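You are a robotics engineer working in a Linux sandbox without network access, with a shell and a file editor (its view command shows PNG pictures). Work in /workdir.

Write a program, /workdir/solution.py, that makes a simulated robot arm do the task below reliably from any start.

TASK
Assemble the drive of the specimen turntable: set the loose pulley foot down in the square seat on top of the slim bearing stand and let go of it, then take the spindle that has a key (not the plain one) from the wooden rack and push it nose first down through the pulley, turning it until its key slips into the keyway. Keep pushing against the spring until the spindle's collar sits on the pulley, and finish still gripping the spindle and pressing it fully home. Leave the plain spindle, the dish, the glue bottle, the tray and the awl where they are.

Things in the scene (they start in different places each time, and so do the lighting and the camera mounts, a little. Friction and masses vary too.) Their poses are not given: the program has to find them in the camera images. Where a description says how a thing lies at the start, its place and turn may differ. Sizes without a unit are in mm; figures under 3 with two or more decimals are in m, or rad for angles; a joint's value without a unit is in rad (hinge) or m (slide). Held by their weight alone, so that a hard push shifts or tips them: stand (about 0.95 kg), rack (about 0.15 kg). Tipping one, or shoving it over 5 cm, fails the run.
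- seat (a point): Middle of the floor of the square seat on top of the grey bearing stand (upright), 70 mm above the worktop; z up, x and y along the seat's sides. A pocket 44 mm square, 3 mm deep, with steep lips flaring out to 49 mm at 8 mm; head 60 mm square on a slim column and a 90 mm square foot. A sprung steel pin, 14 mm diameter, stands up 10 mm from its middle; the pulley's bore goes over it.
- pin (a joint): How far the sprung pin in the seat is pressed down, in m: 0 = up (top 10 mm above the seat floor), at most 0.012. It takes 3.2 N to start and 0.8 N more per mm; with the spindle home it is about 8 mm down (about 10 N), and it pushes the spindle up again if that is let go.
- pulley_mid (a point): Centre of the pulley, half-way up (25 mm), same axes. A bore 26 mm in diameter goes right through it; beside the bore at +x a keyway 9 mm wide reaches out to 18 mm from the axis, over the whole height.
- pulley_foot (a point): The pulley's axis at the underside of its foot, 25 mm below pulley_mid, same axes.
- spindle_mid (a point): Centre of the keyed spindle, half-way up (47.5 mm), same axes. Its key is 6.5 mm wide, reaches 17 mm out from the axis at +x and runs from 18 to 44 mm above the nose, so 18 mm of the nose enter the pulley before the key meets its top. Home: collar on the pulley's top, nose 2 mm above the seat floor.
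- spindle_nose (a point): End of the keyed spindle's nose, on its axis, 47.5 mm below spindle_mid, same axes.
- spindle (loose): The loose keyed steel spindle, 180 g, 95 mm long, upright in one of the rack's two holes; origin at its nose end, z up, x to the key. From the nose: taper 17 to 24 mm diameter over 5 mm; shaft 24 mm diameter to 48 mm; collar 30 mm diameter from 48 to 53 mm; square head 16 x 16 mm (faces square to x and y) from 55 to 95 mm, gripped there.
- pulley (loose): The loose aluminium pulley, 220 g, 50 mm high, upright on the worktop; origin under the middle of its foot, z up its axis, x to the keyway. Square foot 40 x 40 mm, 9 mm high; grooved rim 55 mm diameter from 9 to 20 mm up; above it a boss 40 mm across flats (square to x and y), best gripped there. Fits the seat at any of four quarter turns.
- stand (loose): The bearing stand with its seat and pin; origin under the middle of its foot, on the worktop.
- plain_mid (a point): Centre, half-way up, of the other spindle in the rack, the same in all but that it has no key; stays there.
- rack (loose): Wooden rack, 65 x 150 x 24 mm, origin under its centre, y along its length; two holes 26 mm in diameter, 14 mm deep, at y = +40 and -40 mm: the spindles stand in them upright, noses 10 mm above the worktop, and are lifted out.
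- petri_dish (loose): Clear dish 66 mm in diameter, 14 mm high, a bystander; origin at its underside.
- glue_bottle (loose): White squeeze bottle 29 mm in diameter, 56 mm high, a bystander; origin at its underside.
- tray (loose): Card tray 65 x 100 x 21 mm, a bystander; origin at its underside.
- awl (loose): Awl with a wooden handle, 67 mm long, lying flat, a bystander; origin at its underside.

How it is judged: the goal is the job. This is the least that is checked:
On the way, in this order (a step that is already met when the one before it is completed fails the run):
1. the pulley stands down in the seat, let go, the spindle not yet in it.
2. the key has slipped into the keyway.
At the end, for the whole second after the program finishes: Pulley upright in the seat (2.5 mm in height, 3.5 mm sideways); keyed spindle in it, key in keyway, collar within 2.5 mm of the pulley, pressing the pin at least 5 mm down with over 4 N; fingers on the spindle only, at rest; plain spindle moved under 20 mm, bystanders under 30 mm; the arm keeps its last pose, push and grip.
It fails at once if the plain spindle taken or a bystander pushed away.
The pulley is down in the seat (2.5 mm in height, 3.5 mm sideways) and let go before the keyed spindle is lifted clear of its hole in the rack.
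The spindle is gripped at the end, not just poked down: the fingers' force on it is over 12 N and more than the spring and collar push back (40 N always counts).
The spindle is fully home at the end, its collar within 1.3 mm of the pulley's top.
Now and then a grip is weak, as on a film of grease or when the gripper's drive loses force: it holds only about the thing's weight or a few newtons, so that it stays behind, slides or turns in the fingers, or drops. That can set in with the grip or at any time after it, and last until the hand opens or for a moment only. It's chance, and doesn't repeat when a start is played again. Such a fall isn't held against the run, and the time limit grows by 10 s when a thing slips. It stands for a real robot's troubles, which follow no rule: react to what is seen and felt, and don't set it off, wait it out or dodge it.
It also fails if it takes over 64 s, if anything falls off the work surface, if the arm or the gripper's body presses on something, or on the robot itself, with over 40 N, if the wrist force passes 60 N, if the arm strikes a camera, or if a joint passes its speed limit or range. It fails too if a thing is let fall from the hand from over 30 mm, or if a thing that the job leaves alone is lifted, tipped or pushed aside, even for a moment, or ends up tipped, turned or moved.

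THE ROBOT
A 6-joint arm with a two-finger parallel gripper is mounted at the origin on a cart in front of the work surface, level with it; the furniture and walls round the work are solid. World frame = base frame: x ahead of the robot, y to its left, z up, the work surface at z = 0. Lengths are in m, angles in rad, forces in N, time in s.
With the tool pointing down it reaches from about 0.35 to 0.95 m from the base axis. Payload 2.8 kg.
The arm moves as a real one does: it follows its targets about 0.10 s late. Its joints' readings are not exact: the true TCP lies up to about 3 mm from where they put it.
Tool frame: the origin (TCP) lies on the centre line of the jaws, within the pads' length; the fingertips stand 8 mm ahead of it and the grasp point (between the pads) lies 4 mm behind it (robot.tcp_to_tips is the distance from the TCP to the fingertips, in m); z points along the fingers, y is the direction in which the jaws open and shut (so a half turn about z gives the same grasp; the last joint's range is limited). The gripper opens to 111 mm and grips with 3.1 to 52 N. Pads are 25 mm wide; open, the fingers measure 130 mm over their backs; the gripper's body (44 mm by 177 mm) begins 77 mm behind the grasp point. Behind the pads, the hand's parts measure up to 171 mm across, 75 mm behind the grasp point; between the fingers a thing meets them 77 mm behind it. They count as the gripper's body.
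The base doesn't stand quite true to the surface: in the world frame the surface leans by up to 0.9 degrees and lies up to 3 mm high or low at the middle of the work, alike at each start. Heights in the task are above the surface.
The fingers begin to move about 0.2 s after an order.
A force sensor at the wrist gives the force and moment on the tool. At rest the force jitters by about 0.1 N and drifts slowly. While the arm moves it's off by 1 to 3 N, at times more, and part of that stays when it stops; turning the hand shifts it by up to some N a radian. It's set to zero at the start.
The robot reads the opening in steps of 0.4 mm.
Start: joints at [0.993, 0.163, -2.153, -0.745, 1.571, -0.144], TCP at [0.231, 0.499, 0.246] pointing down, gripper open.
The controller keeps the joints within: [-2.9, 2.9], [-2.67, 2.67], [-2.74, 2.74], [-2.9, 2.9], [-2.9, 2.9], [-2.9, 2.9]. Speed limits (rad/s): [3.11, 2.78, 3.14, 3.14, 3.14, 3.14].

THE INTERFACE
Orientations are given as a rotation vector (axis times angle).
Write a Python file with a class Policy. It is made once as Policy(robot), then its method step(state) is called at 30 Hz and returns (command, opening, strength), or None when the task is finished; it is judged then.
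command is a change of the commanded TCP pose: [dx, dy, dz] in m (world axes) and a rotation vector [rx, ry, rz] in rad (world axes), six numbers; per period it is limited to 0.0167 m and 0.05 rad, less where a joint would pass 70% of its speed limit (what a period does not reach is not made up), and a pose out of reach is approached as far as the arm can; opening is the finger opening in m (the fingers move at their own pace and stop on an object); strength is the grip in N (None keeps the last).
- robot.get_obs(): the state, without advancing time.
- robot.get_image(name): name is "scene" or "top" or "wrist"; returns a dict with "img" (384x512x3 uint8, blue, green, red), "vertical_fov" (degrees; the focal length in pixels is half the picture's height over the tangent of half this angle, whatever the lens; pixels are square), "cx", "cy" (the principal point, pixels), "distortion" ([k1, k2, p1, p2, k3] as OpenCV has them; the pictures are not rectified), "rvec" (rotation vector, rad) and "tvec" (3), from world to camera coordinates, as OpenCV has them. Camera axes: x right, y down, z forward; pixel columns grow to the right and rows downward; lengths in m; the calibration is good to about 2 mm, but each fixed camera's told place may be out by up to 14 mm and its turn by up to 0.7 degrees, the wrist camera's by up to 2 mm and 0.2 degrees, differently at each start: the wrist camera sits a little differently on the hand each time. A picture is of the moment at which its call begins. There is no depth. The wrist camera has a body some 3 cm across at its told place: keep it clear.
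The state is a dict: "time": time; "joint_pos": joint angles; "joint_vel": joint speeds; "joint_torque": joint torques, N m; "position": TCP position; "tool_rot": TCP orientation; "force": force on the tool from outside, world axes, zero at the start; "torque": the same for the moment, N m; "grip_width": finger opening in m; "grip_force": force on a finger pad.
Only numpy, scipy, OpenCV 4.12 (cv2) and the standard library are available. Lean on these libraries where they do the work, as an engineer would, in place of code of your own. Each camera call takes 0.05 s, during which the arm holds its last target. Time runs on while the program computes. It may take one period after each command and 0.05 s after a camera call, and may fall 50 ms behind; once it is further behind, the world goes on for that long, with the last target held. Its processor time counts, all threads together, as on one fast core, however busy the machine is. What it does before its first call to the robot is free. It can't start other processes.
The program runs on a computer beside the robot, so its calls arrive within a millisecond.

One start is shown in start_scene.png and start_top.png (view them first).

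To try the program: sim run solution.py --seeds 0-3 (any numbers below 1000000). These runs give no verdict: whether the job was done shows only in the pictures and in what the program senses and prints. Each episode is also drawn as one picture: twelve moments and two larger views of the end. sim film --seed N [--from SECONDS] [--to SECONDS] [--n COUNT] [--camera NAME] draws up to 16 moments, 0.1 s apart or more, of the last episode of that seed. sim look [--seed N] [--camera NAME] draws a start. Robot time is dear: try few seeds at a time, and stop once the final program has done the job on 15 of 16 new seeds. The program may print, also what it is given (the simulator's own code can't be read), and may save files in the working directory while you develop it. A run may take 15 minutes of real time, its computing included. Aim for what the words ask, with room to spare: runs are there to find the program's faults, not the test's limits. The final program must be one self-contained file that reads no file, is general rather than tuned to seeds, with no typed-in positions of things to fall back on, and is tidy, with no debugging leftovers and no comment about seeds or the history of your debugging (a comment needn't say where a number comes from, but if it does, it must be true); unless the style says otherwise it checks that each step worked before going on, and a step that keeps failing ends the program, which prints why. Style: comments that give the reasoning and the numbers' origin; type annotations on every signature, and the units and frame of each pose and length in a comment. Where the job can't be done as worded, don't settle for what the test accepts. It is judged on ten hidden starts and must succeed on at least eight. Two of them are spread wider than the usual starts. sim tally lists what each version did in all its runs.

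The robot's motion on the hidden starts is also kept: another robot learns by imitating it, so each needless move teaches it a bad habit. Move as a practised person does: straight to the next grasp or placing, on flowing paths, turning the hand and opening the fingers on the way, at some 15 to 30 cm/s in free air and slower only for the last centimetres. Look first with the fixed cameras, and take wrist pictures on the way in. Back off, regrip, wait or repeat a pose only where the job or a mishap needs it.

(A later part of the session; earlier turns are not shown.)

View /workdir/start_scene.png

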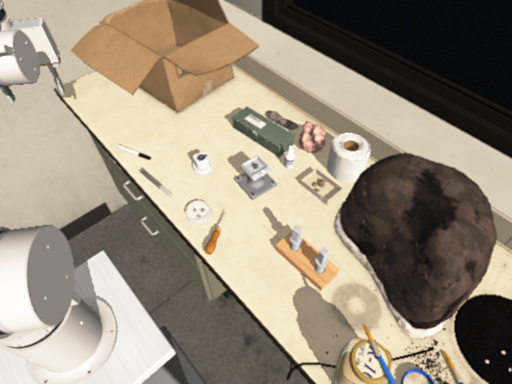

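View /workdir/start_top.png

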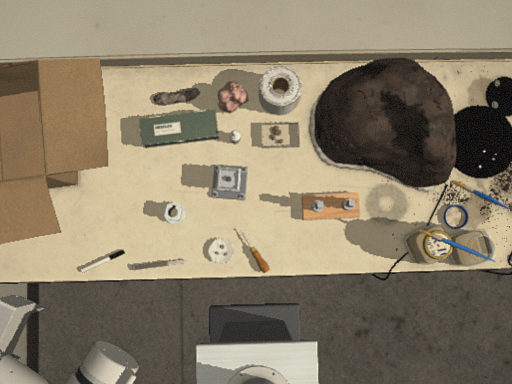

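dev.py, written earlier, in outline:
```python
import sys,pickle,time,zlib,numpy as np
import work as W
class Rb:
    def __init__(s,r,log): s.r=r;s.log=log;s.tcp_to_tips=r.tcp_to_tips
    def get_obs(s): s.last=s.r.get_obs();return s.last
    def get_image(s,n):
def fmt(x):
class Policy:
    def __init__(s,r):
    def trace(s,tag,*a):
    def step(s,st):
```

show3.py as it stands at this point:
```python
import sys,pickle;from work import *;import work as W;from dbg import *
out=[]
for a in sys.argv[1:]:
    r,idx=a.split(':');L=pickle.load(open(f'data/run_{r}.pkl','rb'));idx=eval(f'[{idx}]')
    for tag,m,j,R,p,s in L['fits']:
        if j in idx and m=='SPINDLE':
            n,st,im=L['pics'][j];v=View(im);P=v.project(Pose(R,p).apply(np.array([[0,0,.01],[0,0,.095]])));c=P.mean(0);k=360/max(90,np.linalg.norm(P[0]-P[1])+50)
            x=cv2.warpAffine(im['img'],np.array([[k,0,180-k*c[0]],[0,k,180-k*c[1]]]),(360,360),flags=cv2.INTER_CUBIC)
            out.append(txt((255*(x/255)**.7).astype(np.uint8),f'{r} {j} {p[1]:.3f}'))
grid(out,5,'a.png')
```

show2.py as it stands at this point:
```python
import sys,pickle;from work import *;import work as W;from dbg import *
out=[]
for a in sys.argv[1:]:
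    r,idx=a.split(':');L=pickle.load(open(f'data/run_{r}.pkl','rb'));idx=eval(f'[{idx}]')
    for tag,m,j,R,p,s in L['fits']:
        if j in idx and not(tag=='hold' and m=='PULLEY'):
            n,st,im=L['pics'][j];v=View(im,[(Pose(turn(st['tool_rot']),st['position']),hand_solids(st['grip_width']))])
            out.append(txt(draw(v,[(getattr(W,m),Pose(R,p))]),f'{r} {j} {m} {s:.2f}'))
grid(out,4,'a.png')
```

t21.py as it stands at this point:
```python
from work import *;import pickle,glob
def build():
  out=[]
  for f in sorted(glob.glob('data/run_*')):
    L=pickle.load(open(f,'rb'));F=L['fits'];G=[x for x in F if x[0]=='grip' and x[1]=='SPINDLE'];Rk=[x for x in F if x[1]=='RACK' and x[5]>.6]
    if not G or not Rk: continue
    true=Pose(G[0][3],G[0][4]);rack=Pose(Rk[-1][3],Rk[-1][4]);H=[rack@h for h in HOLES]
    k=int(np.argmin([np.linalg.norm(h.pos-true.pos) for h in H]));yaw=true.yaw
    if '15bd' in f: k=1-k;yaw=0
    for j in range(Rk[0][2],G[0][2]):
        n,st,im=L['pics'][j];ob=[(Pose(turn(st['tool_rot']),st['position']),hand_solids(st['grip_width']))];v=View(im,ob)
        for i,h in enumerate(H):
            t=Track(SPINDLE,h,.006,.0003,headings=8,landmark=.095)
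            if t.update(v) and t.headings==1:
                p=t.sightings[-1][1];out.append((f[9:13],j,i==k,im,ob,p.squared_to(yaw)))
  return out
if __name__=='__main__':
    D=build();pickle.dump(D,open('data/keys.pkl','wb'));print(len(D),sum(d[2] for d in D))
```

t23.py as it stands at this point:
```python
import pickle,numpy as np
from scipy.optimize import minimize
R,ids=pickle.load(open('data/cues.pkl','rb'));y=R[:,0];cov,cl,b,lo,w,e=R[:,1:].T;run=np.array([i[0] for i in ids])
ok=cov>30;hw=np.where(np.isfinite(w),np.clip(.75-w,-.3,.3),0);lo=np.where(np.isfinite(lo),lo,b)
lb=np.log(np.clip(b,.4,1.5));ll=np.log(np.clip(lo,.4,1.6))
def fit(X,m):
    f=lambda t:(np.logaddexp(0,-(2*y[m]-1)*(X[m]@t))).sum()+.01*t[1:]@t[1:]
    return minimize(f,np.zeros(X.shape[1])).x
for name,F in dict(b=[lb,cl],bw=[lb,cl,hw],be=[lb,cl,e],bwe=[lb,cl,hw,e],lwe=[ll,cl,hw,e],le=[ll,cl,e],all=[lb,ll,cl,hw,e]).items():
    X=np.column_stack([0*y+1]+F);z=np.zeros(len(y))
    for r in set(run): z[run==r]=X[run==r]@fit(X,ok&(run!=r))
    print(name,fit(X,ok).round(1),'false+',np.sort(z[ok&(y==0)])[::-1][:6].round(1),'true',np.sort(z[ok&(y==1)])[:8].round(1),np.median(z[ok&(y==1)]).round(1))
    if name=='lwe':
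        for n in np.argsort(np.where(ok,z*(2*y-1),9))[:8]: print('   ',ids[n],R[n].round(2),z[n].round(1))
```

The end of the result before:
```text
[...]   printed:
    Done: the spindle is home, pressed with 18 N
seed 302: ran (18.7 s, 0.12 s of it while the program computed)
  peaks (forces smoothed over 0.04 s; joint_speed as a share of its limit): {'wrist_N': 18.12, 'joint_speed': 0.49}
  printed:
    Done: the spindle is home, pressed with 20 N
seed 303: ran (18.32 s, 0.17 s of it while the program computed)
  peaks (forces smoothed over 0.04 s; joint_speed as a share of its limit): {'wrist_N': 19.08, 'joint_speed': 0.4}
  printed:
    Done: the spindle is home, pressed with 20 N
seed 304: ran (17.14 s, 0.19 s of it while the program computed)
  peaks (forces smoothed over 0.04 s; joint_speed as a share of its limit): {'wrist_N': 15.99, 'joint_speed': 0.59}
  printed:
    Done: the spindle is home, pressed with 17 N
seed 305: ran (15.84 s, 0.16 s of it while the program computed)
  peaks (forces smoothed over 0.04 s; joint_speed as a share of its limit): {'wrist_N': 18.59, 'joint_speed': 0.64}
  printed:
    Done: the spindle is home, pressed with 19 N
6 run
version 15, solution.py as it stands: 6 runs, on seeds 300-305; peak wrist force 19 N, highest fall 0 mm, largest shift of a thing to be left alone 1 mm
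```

```bash
cd /workdir && sim run solution.py --seeds 306-310 | grep -v drawn; sim tally | tail -1; ls pics/film_*_301.png; cp pics/film_*_301.png c.png
```

View /workdir/c.png

```text
seed 306: ran (17.52 s, 0.17 s of it while the program computed)
  peaks (forces smoothed over 0.04 s; joint_speed as a share of its limit): {'wrist_N': 26.05, 'joint_speed': 0.52}
  printed:
    Done: the spindle is home, pressed with 20 N
seed 307: ran (17.24 s, 0.14 s of it while the program computed)
  peaks (forces smoothed over 0.04 s; joint_speed as a share of its limit): {'wrist_N': 16.73, 'joint_speed': 0.33}
  printed:
    Gripping again: the pulley is not firmly held (34 N)
    Done: the spindle is home, pressed with 18 N
seed 308: ran (17.39 s, 0.17 s of it while the program computed)
  peaks (forces smoothed over 0.04 s; joint_speed as a share of its limit): {'wrist_N': 18.35, 'joint_speed': 0.35}
  printed:
    Done: the spindle is home, pressed with 19 N
seed 309: ran (16.45 s, 0.17 s of it while the program computed)
  peaks (forces smoothed over 0.04 s; joint_speed as a share of its limit): {'wrist_N': 21.13, 'joint_speed': 0.63}
  printed:
    Gripping again: the pulley is not firmly held (39 N)
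    Giving up: no key can be seen on either spindle
seed 310: ran (20.92 s, 0.15 s of it while the program computed)
  peaks (forces smoothed over 0.04 s; joint_speed as a share of its limit): {'wrist_N': 20.48, 'joint_speed': 0.52}
  printed:
    Gripping again: the spindle is not firmly held (15 N)
    Done: the spindle is home, pressed with 22 N
5 run
version 15, solution.py as it stands: 11 runs, on seeds 300-310; peak wrist force 26 N, highest fall 0 mm, largest shift of a thing to be left alone 1 mm
pics/film_69_301.png
```

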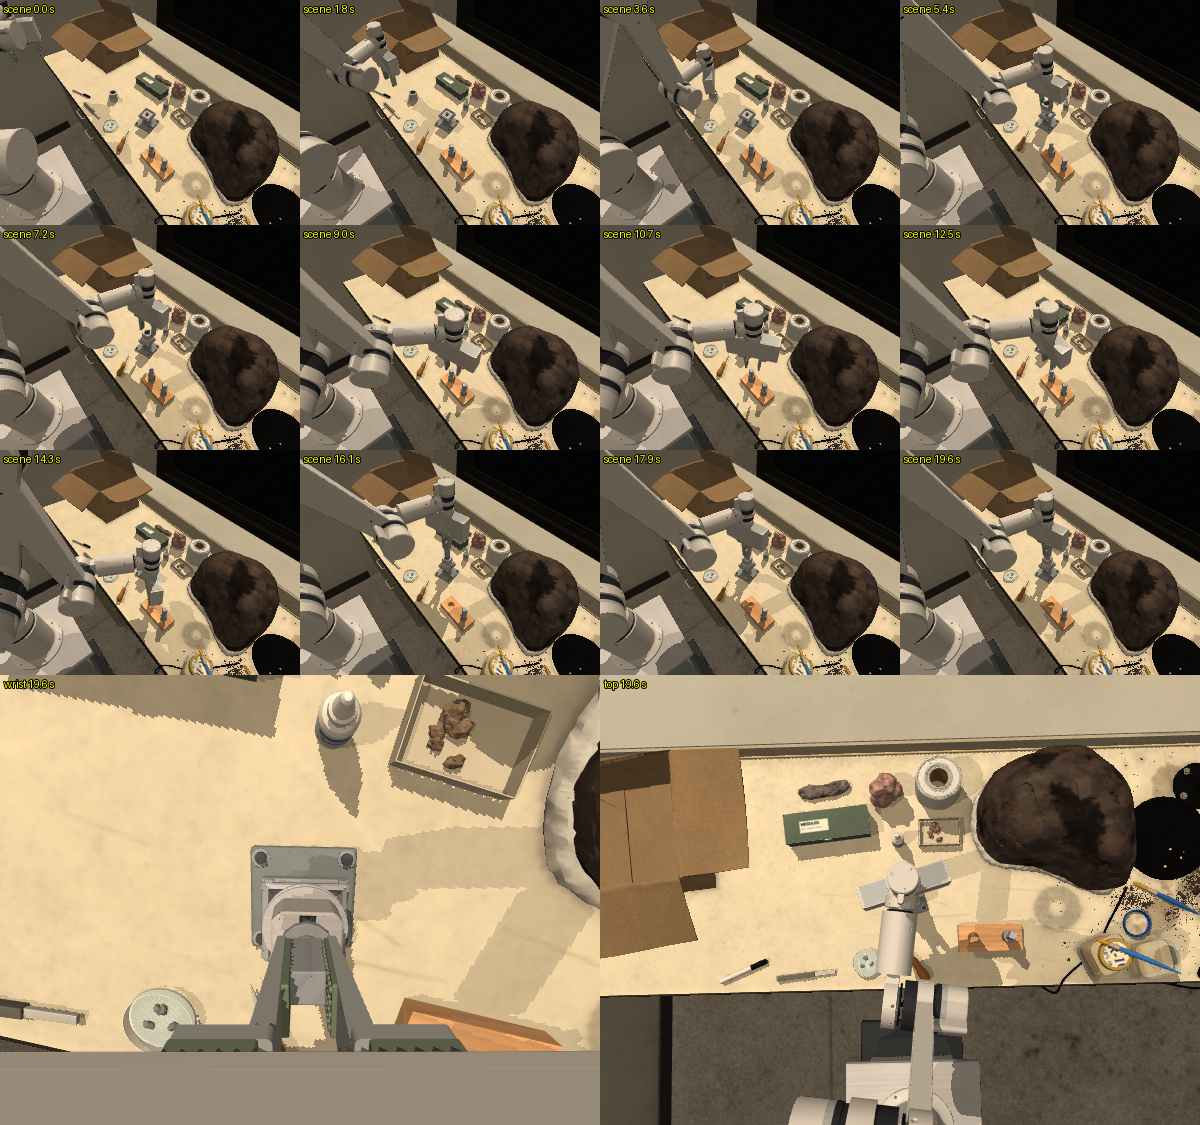

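```bash
cd /workdir && cat > upto.py <<'E'
import sys;sys.path.insert(0,'/workdir')
import dev
class Policy(dev.Policy):
    def fault(s,st,out): return None if s.p.arm.held and s.p.arm.held.name=='spindle' else out
E
sim run upto.py --seeds 301,309 > o1.txt; grep "seed\|log\|key \|SPINDLE\|Giv" o1.txt; python show3.py $(grep " log " o1.txt | awk '{printf "%s:12,13,14,15,16,17 ",$2}')
```

View /workdir/a.png

```text
seed 301: stopped at 12.26 s: the force at the wrist passed 60 N (12.26 s, 0.07 s of it while the program computed)
seed 309: ran (14.67 s, 0.14 s of it while the program computed)
    Giving up: no key can be seen on either spindle
    log 4fed
    7.36 track SPINDLE 12 [ 449.5 -143.1    6. ] r[ 0.   0.  25.5] 1.00 0.82
    7.42 key [[-4. -4.  0.  0.] [ 0.  0.  0.  0.]]
    7.74 track SPINDLE 13 [ 449.8 -142.6    6.1] r[ 0.   0.  27.6] 1.00 0.80
    7.81 track SPINDLE 13 [ 458.8 -221.7    6.1] r[0.  0.  5.1] 1.00 0.75
    7.84 key [[-6.53 -4.    0.    0.  ] [ 2.6  -4.   -0.83  0.  ]]
    8.12 track SPINDLE 14 [ 450.1 -142.4    6.5] r[ 0.   0.  25.9] 1.00 0.76
    8.19 track SPINDLE 14 [ 458.6 -221.6    6.5] r[0.  0.  7.4] 1.00 0.83
    8.22 key [[-10.53  -4.     0.    -4.  ] [  1.54  -8.    -0.83   0.  ]]
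    9.11 track SPINDLE 15 [ 450.3 -141.9    7. ] r[ 0.   0.  26.7] 1.00 0.74
    9.18 track SPINDLE 15 [ 459.6 -220.8    7. ] r[0.  0.  8.8] 1.00 0.80
    9.21 key [[-14.53  -4.     0.    -8.  ] [  1.17  -9.85  -0.83  -1.06]]
    10.09 track SPINDLE 16 [ 450.4 -141.9    7.3] r[ 0.  0. 27.] 1.00 0.77
    10.16 track SPINDLE 16 [ 459.6 -220.8    7.3] r[0.  0.  8.8] 1.00 0.80
    10.19 key [[-18.53  -4.    -0.11 -12.  ] [  0.17 -12.1   -0.83  -2.74]]
    11.07 track SPINDLE 17 [ 450.5 -141.9    7.4] r[ 0.   0.  26.5] 1.00 0.75
    11.14 track SPINDLE 17 [ 459.7 -220.8    7.4] r[0.  0.  8.6] 1.00 0.80
    11.18 key [[-22.53  -4.    -0.11 -16.  ] [ -0.36 -14.37  -0.83  -4.44]]
    12.06 track SPINDLE 18 [ 450.1 -142.5    7.4] r[ 0.   0.  27.3] 0.81 0.68
    12.12 track SPINDLE 18 [ 459.9 -221.5    7.4] r[0.  0.  6.6] 1.00 0.79
    12.16 key [[-26.53  -4.    -1.56 -20.  ] [ -2.41 -14.51  -0.83  -7.31]]
    13.34 track SPINDLE 19 [ 457.3 -222.8    6.3] r[0.  0.  5.2] 1.00 0.86
    13.38 key [[-26.53  -4.    -1.56 -20.  ] [  0.3  -14.51  -4.83 -11.31]]
seed 301 drawn, picture: /workdir/pics/film_76_301.png
seed 309 drawn, picture: /workdir/pics/film_76_309.png
```

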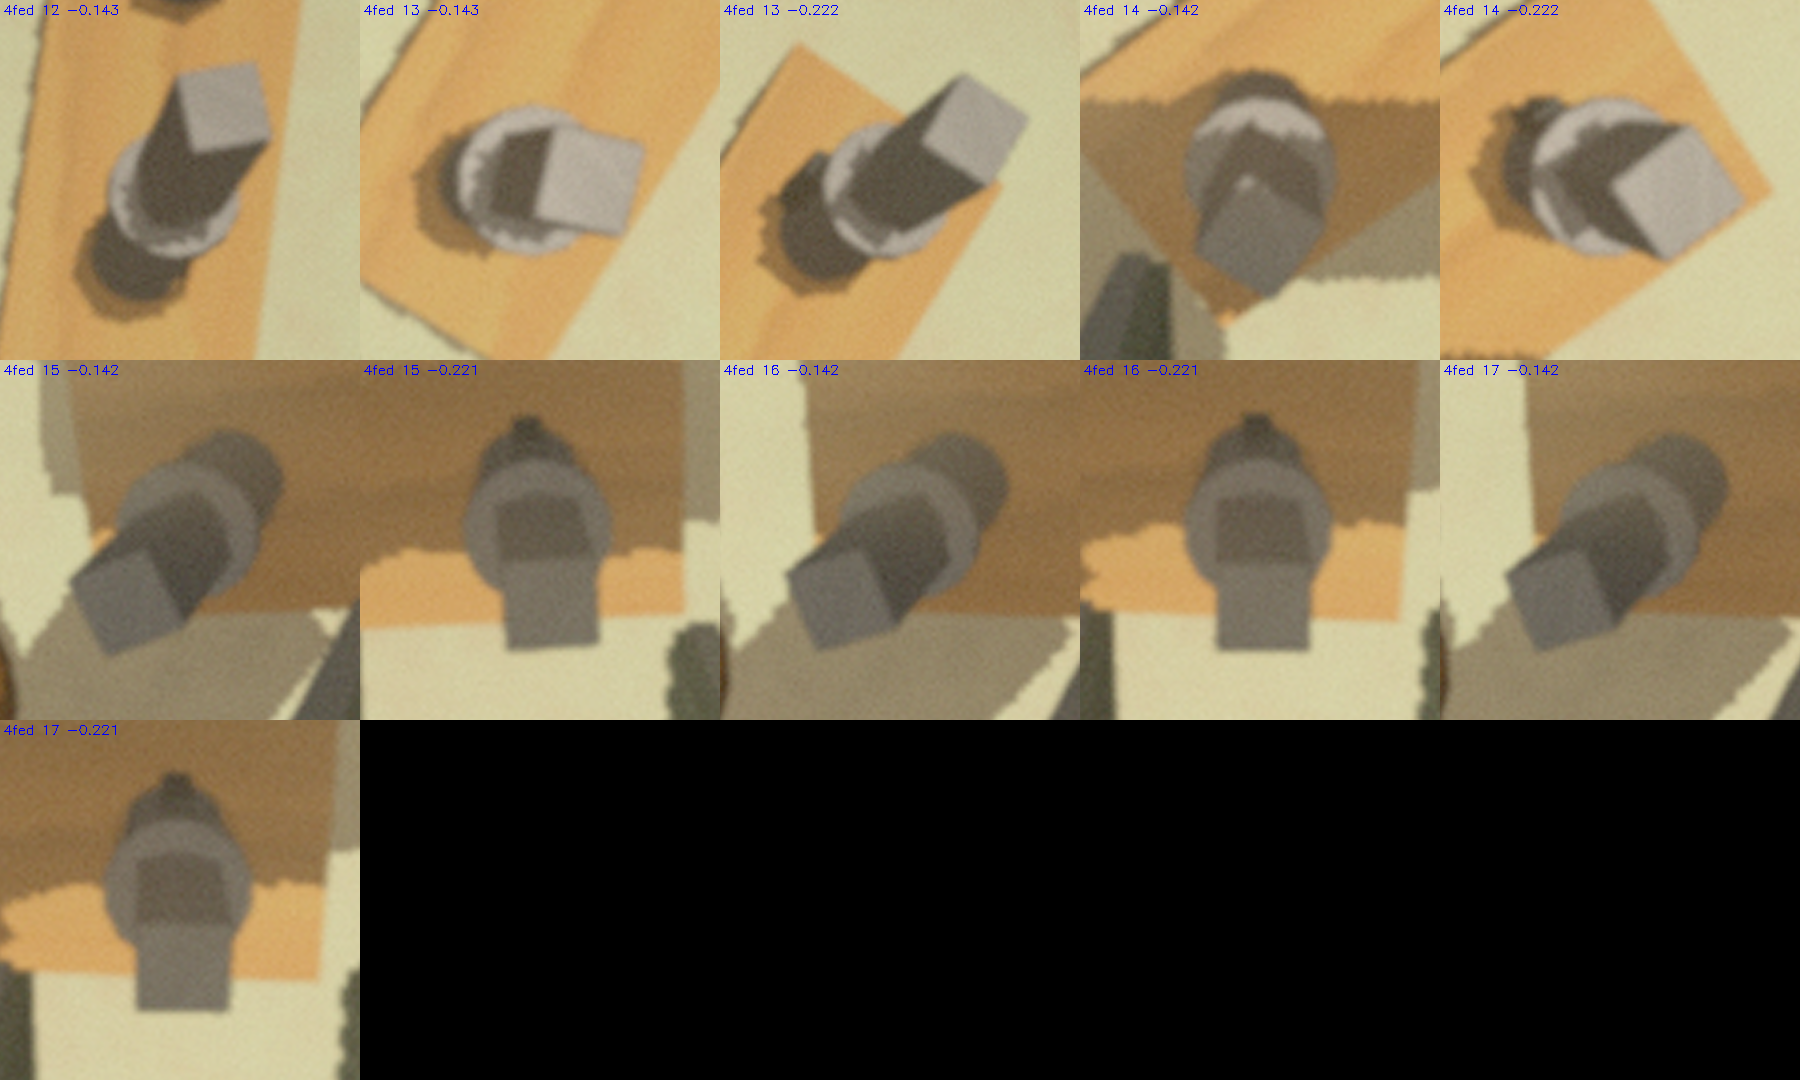

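```bash
cd /workdir && sim film --seed 301 --from 7.4 --to 12.3 --n 16 --camera wrist; cp $(ls -t pics/part_*_301.png | head -1) c.png
```

View /workdir/c.png

```text
picture: /workdir/pics/part_12_301.png
```

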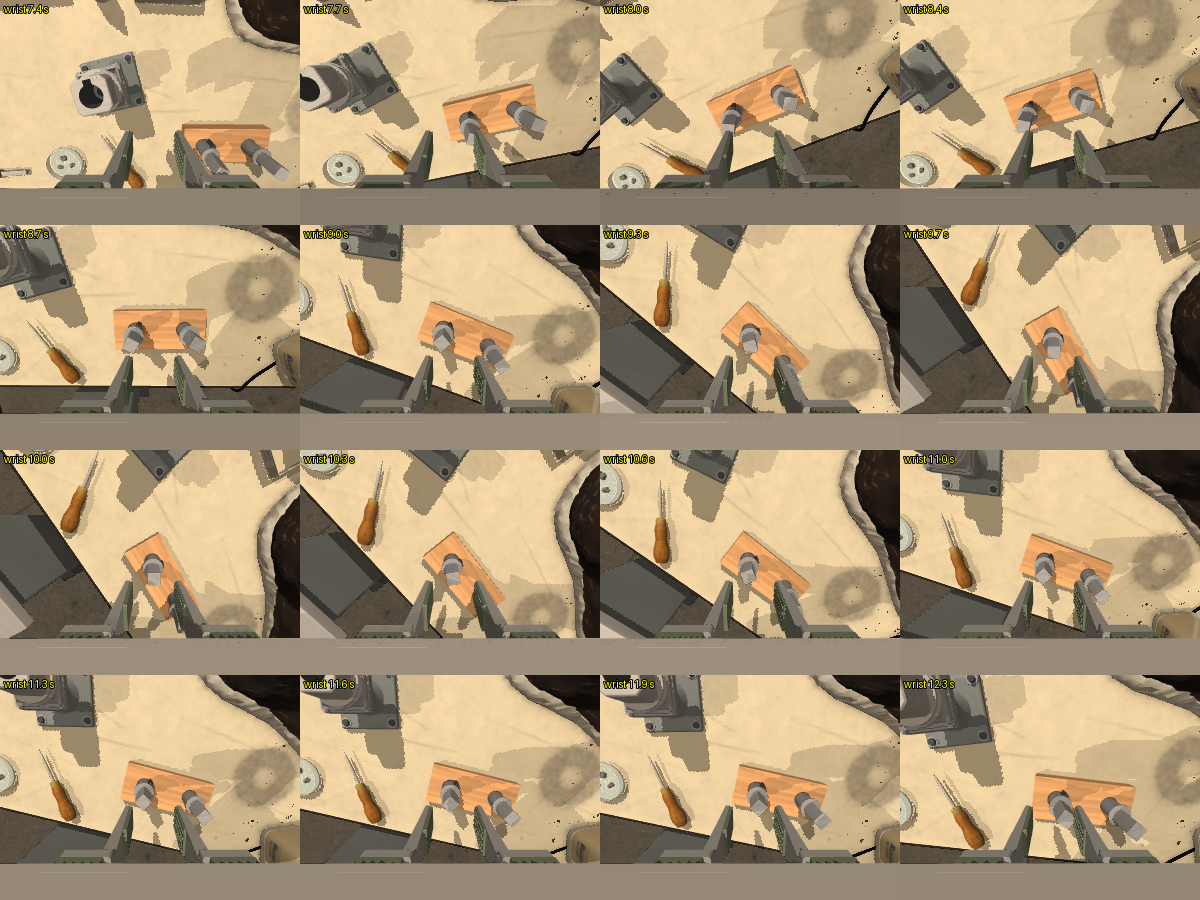

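```bash
cd /workdir && cat > upto.py <<'E'
import sys;sys.path.insert(0,'/workdir')
import dev
class Policy(dev.Policy):
    def fault(s,st,out): return None if s.p.spindle else out
E
sim run upto.py --seeds 301,302 > o1.txt; grep "seed\|log\|key \|SPINDLE\|Giv" o1.txt | grep -v drawn;  python show2.py $(grep " log " o1.txt | head -1| awk '{printf "%s:12,13,14,15 ",$2}')
```

View /workdir/a.png

```text
seed 301: ran (17.71 s, 0.21 s of it while the program computed)
    log 006b
    10.26 key [[0. 0. 0. 0.] [0. 0. 0. 0.]]
    10.54 track SPINDLE 15 [ 441.3 -233.8    5.9] r[ 0.   0.  58.7] 1.00 0.79
    10.57 key [[ 0.    0.    0.    0.  ] [-4.   -4.    0.26  0.  ]]
    10.82 track SPINDLE 16 [ 439.4 -153.9    5.9] r[ 0.  0. 63.] 1.00 0.79
    10.89 track SPINDLE 16 [ 441.  -233.7    5.9] r[  0.    0.  -30.7] 1.00 0.82
    10.93 key [[-2.12 -3.31  0.   -1.78] [-8.   -8.    0.26  0.  ]]
    12.44 track SPINDLE 17 [ 439.3 -154.7    5.5] r[  0.    0.  -27.8] 1.00 0.79
    12.51 track SPINDLE 17 [ 440.8 -234.8    5.5] r[  0.    0.  -28.7] 1.00 0.76
    12.54 key [[ -2.12  -3.31   0.    -1.78] [-10.32 -12.    -1.77   0.  ]]
    13.43 track SPINDLE 18 [ 439.7 -155.     5.5] r[  0.    0.  -28.5] 1.00 0.82
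    13.49 key [[ -1.21  -7.31  -2.23  -1.78] [-10.32 -12.    -1.77   0.  ]]
    14.38 track SPINDLE 19 [ 439.4 -154.7    5.5] r[  0.    0.  -28.3] 1.00 0.81
    14.44 key [[  2.19 -11.31  -2.23  -1.78] [-10.32 -12.    -1.77   0.  ]]
    15.32 track SPINDLE 20 [ 439.1 -154.3    5.5] r[  0.    0.  -28.3] 1.00 0.77
    15.39 track SPINDLE 20 [ 441.  -234.3    5.5] r[  0.    0.  -30.9] 1.00 0.81
    15.43 key [[  2.66 -15.31  -2.23  -1.78] [-14.32 -16.    -5.77   0.  ]]
    16.31 track SPINDLE 21 [ 439.3 -154.2    5.5] r[  0.    0.  -28.8] 1.00 0.77
    16.38 track SPINDLE 21 [ 441.  -234.1    5.5] r[  0.    0.  -31.7] 1.00 0.81
    16.41 key [[  7.85 -19.31  -2.23  -1.78] [-18.32 -20.    -9.53   0.  ]]
seed 302: ran (10.13 s, 0.15 s of it while the program computed)
    log 9374
    8.10 track SPINDLE 12 [ 497.7 -186.8    8.3] r[ 0.   0.  83.3] 0.88 0.74
    8.17 key [[10.   -3.79  0.    0.  ] [ 0.    0.    0.    0.  ]]
    8.42 track SPINDLE 13 [ 497.3 -187.3    8.4] r[ 0.   0.  -2.2] 0.99 0.71
    8.48 track SPINDLE 13 [ 515.5 -263.7    8.4] r[ 0.   0.  31.6] 1.00 0.70
    8.52 key [[13.94 -7.79  0.    0.  ] [-4.   -4.    0.   -4.  ]]
    8.73 track SPINDLE 14 [ 496.8 -187.8    8.1] r[ 0.   0.  -4.5] 1.00 0.82
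    8.80 track SPINDLE 14 [ 514.7 -264.5    8.1] r[ 0.   0.  31.2] 1.00 0.75
    8.83 key [[15.96 -7.79  0.   -4.  ] [-8.   -6.09  0.   -5.01]]
```

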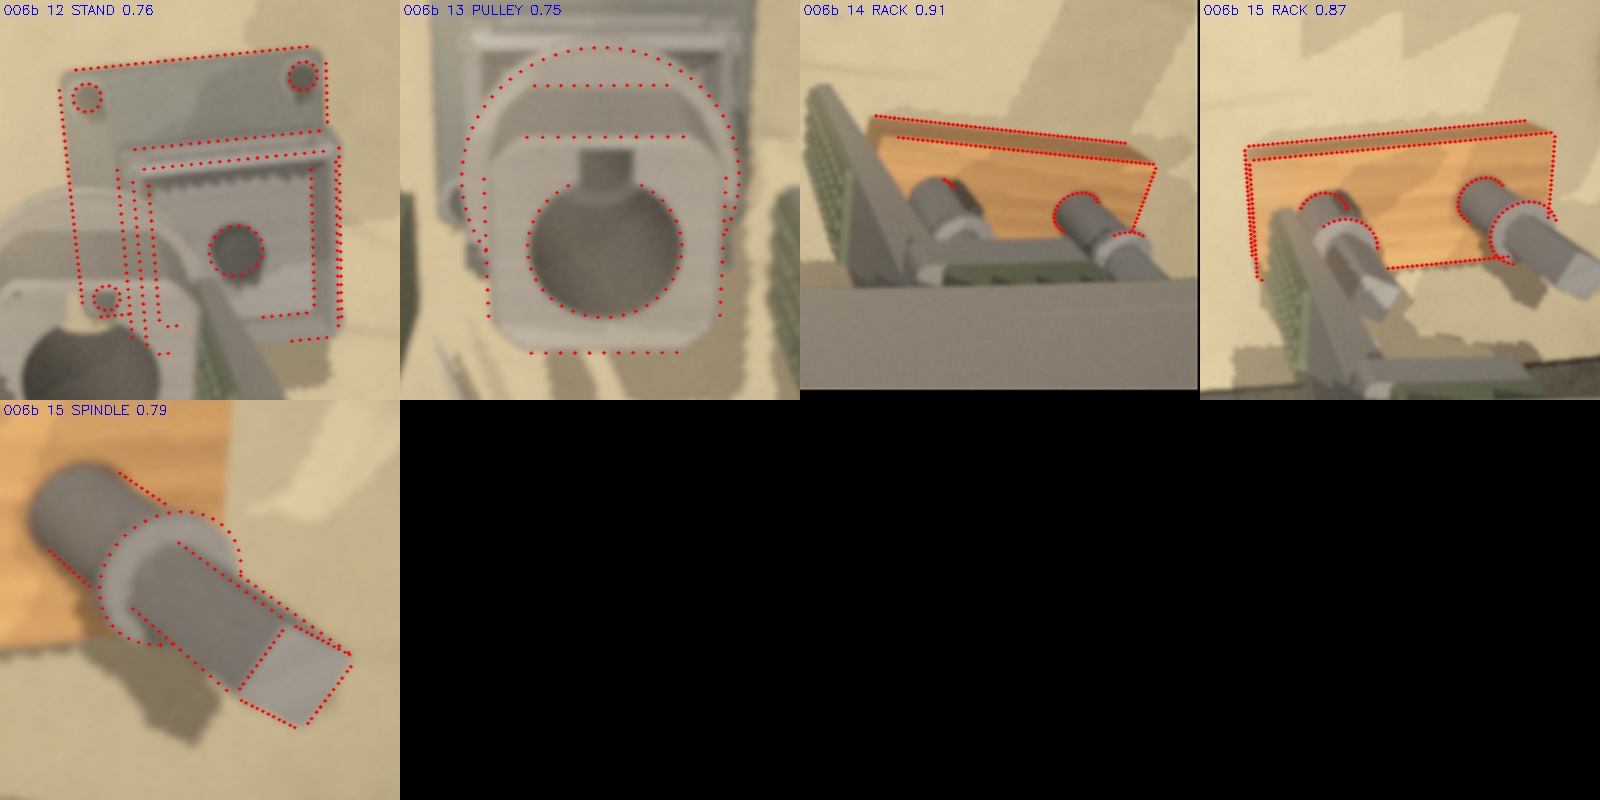

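```bash
cd /workdir && python - <<'E'
s=open('t21.py').read()
s=s.replace("    if not G or not Rk: continue\n    true=Pose(G[0][3],G[0][4]);","    GT={'4fed':upright((.459,-.221,0),.13),'006b':upright((.439,-.155,0),-.49),'9374':upright((.497,-.187,0),-.07)}\n    if f[9:13] in GT: G=[(0,0,len(L['pics']),GT[f[9:13]].rot,GT[f[9:13]].pos)]\n    if not G or not Rk: continue\n    true=Pose(G[0][3],G[0][4]);")
s=s.replace("    if '15bd' in f: k=1-k;yaw=0\n","").replace("t.update(v)","t.update(v,.4)")
open('t21.py','w').write(s)
E
python t21.py; cat > t25.py <<'E'
from work import *;import pickle
D=pickle.load(open('data/keys.pkl','rb'))
HALO=[drum(12.6,12,48)]
rows=[];ids=[]
for r,j,keyed,im,ob,sp in D:
    view=View(im,ob);shaft,spx=skin_shade(view,sp,SHAFT_SKIN,.6)
    for i,pose in enumerate(spins(sp,4,2*np.pi)):
        key,px=skin_shade(view,pose,KEY_SKIN,.25)
        if spx<40 or px<25: continue
        eye=pose.inv().apply(view.eye)
        # spine of the key, and its flanks across the line of sight
        spine=np.array([(15.3,0,z) for z in np.arange(19.5,44,1.5)])*MM
        side=np.cross(UP,eye);side/=np.linalg.norm(side)
        ok=~hidden(spine,eye,SPINDLE.solids)&view.sees(pose.apply(spine))
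        if ok.sum()<3: continue
        spine=spine[ok];L=lambda p:np.log(view.colours(pose.apply(p))+10)
        K,A,B=L(spine),L(spine+side*.0058),L(spine-side*.0058)
        a,b=(A-K).mean(1),(B-K).mean(1)
        hu=lambda c:c[:,2]-c[:,0]
        ha,hb=hu(A)-hu(K),hu(B)-hu(K)
        rows.append((keyed and i==0,px,np.log(key/shaft),agreements(view,KEY,[pose])[0],np.minimum(a,b).mean(),np.maximum(a,b).mean(),np.minimum(a,b)[:3].mean(),np.maximum(ha,hb).mean(),np.minimum(ha,hb)[:3].mean(),abs(np.cos(np.arctan2(eye[1],eye[0])))));ids.append((r,j,keyed,i))
R=np.array(rows,float);pickle.dump((R,ids),open('data/cues.pkl','wb'));im=np.full((1240,1800,3),255,np.uint8)
for k,(a,lo,hi) in enumerate([(2,-1,.6),(3,-.5,1),(4,-.8,.8),(5,-.4,1.4),(6,-.8,.8),(7,-.4,1),(8,-.8,.6)]):
    X,Y=k%4*450,k//4*620
    for t in np.arange(np.ceil(lo*5)/5,hi,.2): y=Y+int(600-(t-lo)/(hi-lo)*590);cv2.line(im,(X,y),(X+440,y),(220,)*3);cv2.putText(im,f'{t:.1f}',(X,y),0,.4,0)
    for n in np.argsort(R[:,0]):
        r=R[n];cv2.circle(im,(int(X+30+r[9]*400),Y+int(600-(np.clip(r[a],lo,hi)-lo)/(hi-lo)*590)),3,((0,160,0) if ids[n][0] in('4fed','006b','1c01') else (0,0,255)) if r[0] else (255,120,0),-1)
cv2.imwrite('a.png',im)
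E
python t25.py; cat > t23.py <<'E'
import pickle,numpy as np,itertools
from scipy.optimize import minimize
R,ids=pickle.load(open('data/cues.pkl','rb'));y=R[:,0];run=np.array([i[0] for i in ids]);ok=R[:,1]>30
N=dict(zip('b e mn mx tip hmx htip'.split(),R[:,2:9].T))
def fit(X,m):
    s=2*y[m]-1;Z=X[m]*s[:,None];t=np.zeros(X.shape[1]);P=np.diag([1e-6]+[.02]*(X.shape[1]-1))
    for _ in range(30): p=1/(1+np.exp(np.clip(Z@t,-40,40)));t+=np.linalg.solve(Z.T@(Z*(p*(1-p))[:,None])+P,Z.T@p-P@t)
    return t
out=[]
for n in(1,2,3,4):
  for c in itertools.combinations(N,n):
    X=np.column_stack([0*y+1]+[N[k] for k in c]);z=np.zeros(len(y))
    for r in set(run): z[run==r]=X[run==r]@fit(X,ok&(run!=r))
    out.append((np.logaddexp(0,-z*(2*y-1))[ok].sum().round(1),c,fit(X,ok).round(1),np.sort(z[ok&(y==0)])[::-1][:4].round(1),np.sort(z[ok&(y==1)])[[0,1,2,3,5,10,20]].round(1)))
out.sort(key=lambda o:o[0])
for n in(1,2,3,4):
    for o in [o for o in out if len(o[1])==n][:4]: print(*o)
print(*[o for o in out if o[1]==('b','e')][0],ok.sum(),y[ok].sum())
E
python t23.py
```

View /workdir/a.png

```text
194 99
64.9 ('b',) [ -3.2 -15.3] [3.6 2.5 2.4 1.9] [-3.6 -2.6 -2.6 -2.3 -1.8 -0.9  0.4]
96.2 ('mn',) [-2.4 12.7] [1.6 1.3 1.1 0.8] [-26.6  -4.4  -3.2  -2.5  -2.2  -1.2   0.2]
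104.2 ('mx',) [-5.2  8.7] [3.8 3.7 3.  2.7] [-3.4 -3.1 -2.9 -2.6 -2.2 -1.8 -0.3]
120.5 ('e',) [-4.5 13.4] [1.5 1.2 0.8 0.7] [-5.4 -2.9 -2.8 -2.4 -2.  -1.7 -1.2]
17.0 ('e', 'htip') [-3.2 22.  11.6] [ 0.  -0.7 -0.8 -1. ] [-2.7 -2.2 -1.  -0.8  1.4  2.2  3.2]
26.5 ('b', 'e') [ -6.6 -14.5  13.2] [2.5 1.3 1.3 0.8] [-1.7 -1.4 -0.9 -0.7 -0.4  1.   2.3]
54.3 ('b', 'mx') [ -5.2 -13.5   4.9] [2.9 2.  1.8 1.3] [-3.1 -3.1 -2.9 -2.1 -1.9 -0.7  1.2]
55.4 ('b', 'tip') [ -3.4 -13.8   4.3] [2.8 1.3 1.2 1.1] [-13.   -3.1  -2.6  -1.8  -1.   -0.2   0.9]
7.6 ('b', 'e', 'htip') [-4.6 -9.9 17.4  7.5] [-0.7 -1.2 -1.2 -1.8] [-2.7  0.4  1.4  1.7  2.   3.   3.8]
15.2 ('e', 'mx', 'htip') [-5.  18.2  4.5 10.5] [ 0.1 -0.1 -0.5 -0.9] [-5.3 -2.3  0.4  0.6  1.4  2.6  3.6]
18.6 ('e', 'hmx', 'htip') [-4.  20.7  2.6 10.8] [-0.1 -0.2 -0.8 -1. ] [-5.  -2.9 -0.4 -0.4  0.4  2.3  3.7]
21.2 ('e', 'tip', 'htip') [-3.2 22.  -0.1 11.7] [ 0.  -0.7 -0.8 -0.9] [-6.1 -2.8 -1.1 -0.8  0.9  2.2  3.2]
8.3 ('b', 'e', 'hmx', 'htip') [ -4.3 -10.   17.6  -1.    7.7] [-0.7 -0.7 -1.2 -2. ] [-3.4  0.6  1.2  1.5  2.1  2.9  3.8]
8.6 ('b', 'e', 'mx', 'htip') [-5.2 -9.2 16.8  1.8  7.3] [-1.1 -1.2 -1.4 -1.5] [-3.9  0.3  1.1  1.5  2.1  3.1  4.1]
11.1 ('b', 'e', 'tip', 'htip') [ -4.6 -10.2  17.9  -0.9   8.2] [-0.8 -1.3 -1.5 -1.8] [-6.   0.3  1.   1.6  1.7  2.6  4. ]
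12.5 ('b', 'e', 'mn', 'htip') [ -4.6 -10.7  17.9  -1.5   8.4] [-0.8 -1.6 -1.8 -1.8] [-7.7  0.4  1.3  1.5  1.9  2.6  3.8]
26.5 ('b', 'e') [ -6.6 -14.5  13.2] [2.5 1.3 1.3 0.8] [-1.7 -1.4 -0.9 -0.7 -0.4  1.   2.3] 468 98.0
```

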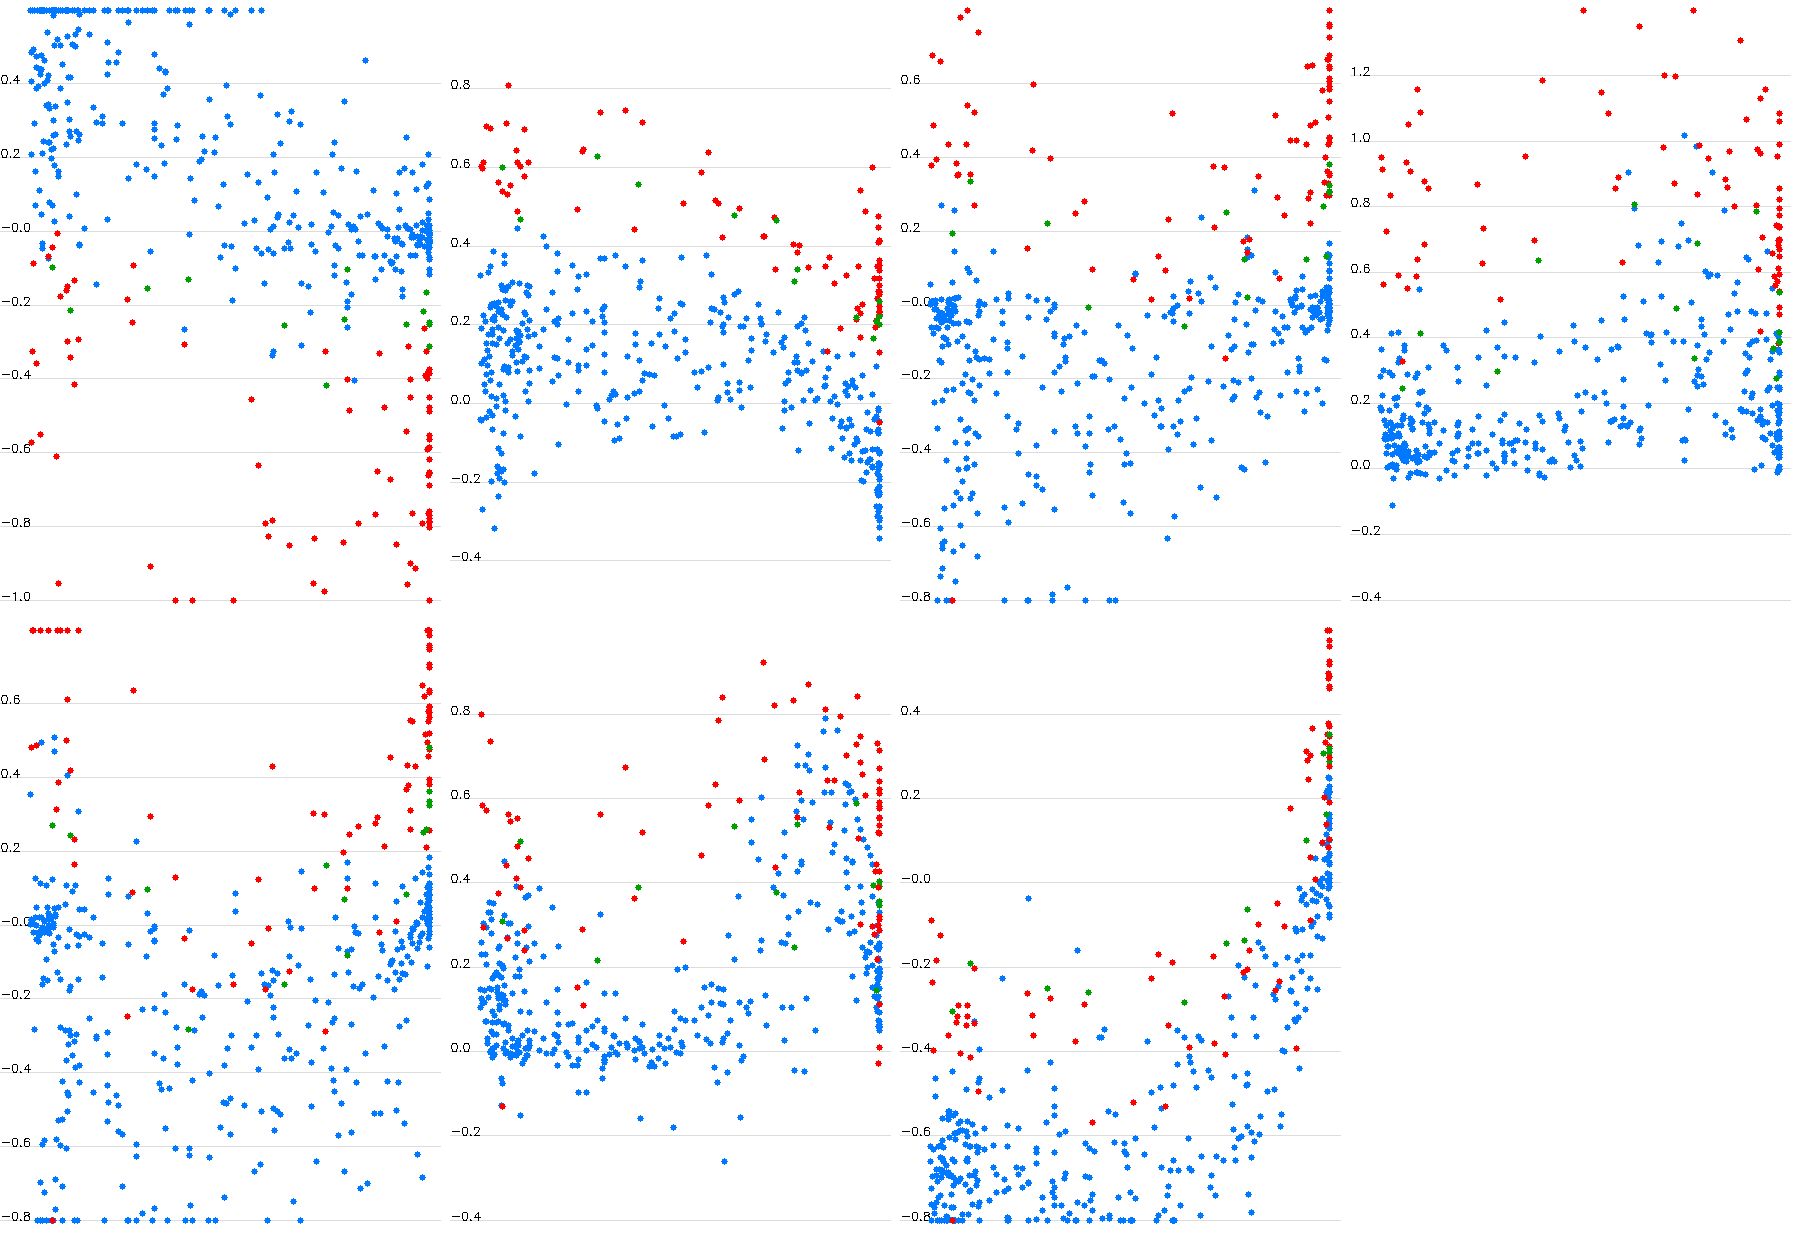

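```bash
cd /workdir && sed -i "s/^N=dict(zip('b e mn mx tip hmx htip'.split(),R\[:,2:9\].T))/N=dict(zip('b e mn mx tip hmx htip'.split(),R[:,2:9].T));N['c2']=R[:,9]**2;N['c4']=R[:,9]**4;N['c8']=R[:,9]**8/" t23.py && sed -i 's/\]\[:4\]: print/][:6]: print/' t23.py && python t23.py
```

```text
64.9 ('b',) [ -3.2 -15.3] [3.6 2.5 2.4 1.9] [-3.6 -2.6 -2.6 -2.3 -1.8 -0.9  0.4]
96.2 ('mn',) [-2.4 12.7] [1.6 1.3 1.1 0.8] [-26.6  -4.4  -3.2  -2.5  -2.2  -1.2   0.2]
104.2 ('mx',) [-5.2  8.7] [3.8 3.7 3.  2.7] [-3.4 -3.1 -2.9 -2.6 -2.2 -1.8 -0.3]
120.5 ('e',) [-4.5 13.4] [1.5 1.2 0.8 0.7] [-5.4 -2.9 -2.8 -2.4 -2.  -1.7 -1.2]
131.6 ('tip',) [-1.8  7.3] [2.2 2.1 1.8 1.3] [-15.   -4.   -3.8  -3.6  -3.1  -2.2  -1.1]
169.4 ('hmx',) [-3.4  6.5] [1.9 1.6 1.6 1.5] [-4.4 -3.7 -3.4 -2.9 -2.6 -1.9 -1.5]
17.0 ('e', 'htip') [-3.2 22.  11.6] [ 0.  -0.7 -0.8 -1. ] [-2.7 -2.2 -1.  -0.8  1.4  2.2  3.2]
21.3 ('e', 'c4') [-12.2  27.1  10.9] [ 1.2 -0.1 -0.5 -0.6] [-3.  -2.5 -0.   0.2  0.3  1.2  2.4]
23.3 ('e', 'c2') [-13.5  27.4  10.7] [ 0.3 -0.2 -0.4 -0.5] [-4.4 -1.9 -0.7 -0.   0.4  1.3  2.3]
26.5 ('b', 'e') [ -6.6 -14.5  13.2] [2.5 1.3 1.3 0.8] [-1.7 -1.4 -0.9 -0.7 -0.4  1.   2.3]
31.2 ('e', 'c8') [-10.5  25.5  10.3] [ 1.8  0.9  0.3 -0.4] [-4.  -2.  -1.2 -1.2 -0.3  0.8  1.9]
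54.3 ('b', 'mx') [ -5.2 -13.5   4.9] [2.9 2.  1.8 1.3] [-3.1 -3.1 -2.9 -2.1 -1.9 -0.7  1.2]
7.6 ('b', 'e', 'htip') [-4.6 -9.9 17.4  7.5] [-0.7 -1.2 -1.2 -1.8] [-2.7  0.4  1.4  1.7  2.   3.   3.8]
9.2 ('b', 'e', 'c8') [ -9.7 -10.6  20.3   6.9] [ 0.8 -0.  -1.4 -1.4] [-0.8  0.1  0.8  1.2  1.6  1.9  3.4]
9.7 ('b', 'e', 'c4') [-10.7  -9.6  21.6   7.2] [ 1.4 -0.6 -0.9 -1.3] [0.3 0.3 0.4 1.  1.3 1.9 3.1]
14.4 ('b', 'e', 'c2') [-11.2 -10.2  21.4   6.3] [ 1.9 -0.3 -0.6 -0.8] [-1.  -0.3  0.1  0.7  0.7  1.4  2.6]
14.7 ('e', 'htip', 'c2') [-6.6 23.9  8.5  3.8] [-0.5 -0.7 -0.9 -1.1] [-2.9 -1.9 -1.1  0.   1.6  2.5  3.3]
15.0 ('e', 'htip', 'c4') [-6.  24.1  8.7  3.6] [-0.4 -0.5 -0.7 -0.9] [-2.5 -1.4 -1.4 -0.4  1.5  2.2  3.1]
7.7 ('b', 'e', 'mx', 'c8') [-11.   -9.1  19.2   3.9   7. ] [ 0.4 -0.9 -1.6 -1.8] [-0.8  0.   0.8  1.1  1.5  2.8  3.7]
7.8 ('b', 'e', 'htip', 'c8') [-5.8 -9.7 18.6  6.2  1.9] [-0.9 -1.  -1.1 -1.9] [-3.   0.8  1.2  1.2  1.9  2.8  3.9]
8.0 ('b', 'e', 'hmx', 'c8') [-10.6 -10.2  20.6   3.2   6.8] [-0.3 -0.6 -1.3 -1.3] [-0.1 -0.1 -0.1  0.8  1.6  2.4  3.6]
8.1 ('b', 'e', 'htip', 'c4') [-5.4 -9.6 18.2  6.8  1. ] [-0.8 -0.8 -1.3 -1.8] [-3.1  0.4  1.4  1.6  1.9  2.8  3.8]
8.2 ('b', 'e', 'htip', 'c2') [ -4.1 -10.1  16.9   7.8  -0.7] [-0.3 -1.  -1.1 -1.7] [-2.9  0.3  1.3  1.4  2.   3.2  3.9]
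8.3 ('b', 'e', 'hmx', 'htip') [ -4.3 -10.   17.6  -1.    7.7] [-0.7 -0.7 -1.2 -2. ] [-3.4  0.6  1.2  1.5  2.1  2.9  3.8]
26.5 ('b', 'e') [ -6.6 -14.5  13.2] [2.5 1.3 1.3 0.8] [-1.7 -1.4 -0.9 -0.7 -0.4  1.   2.3] 468 98.0
```

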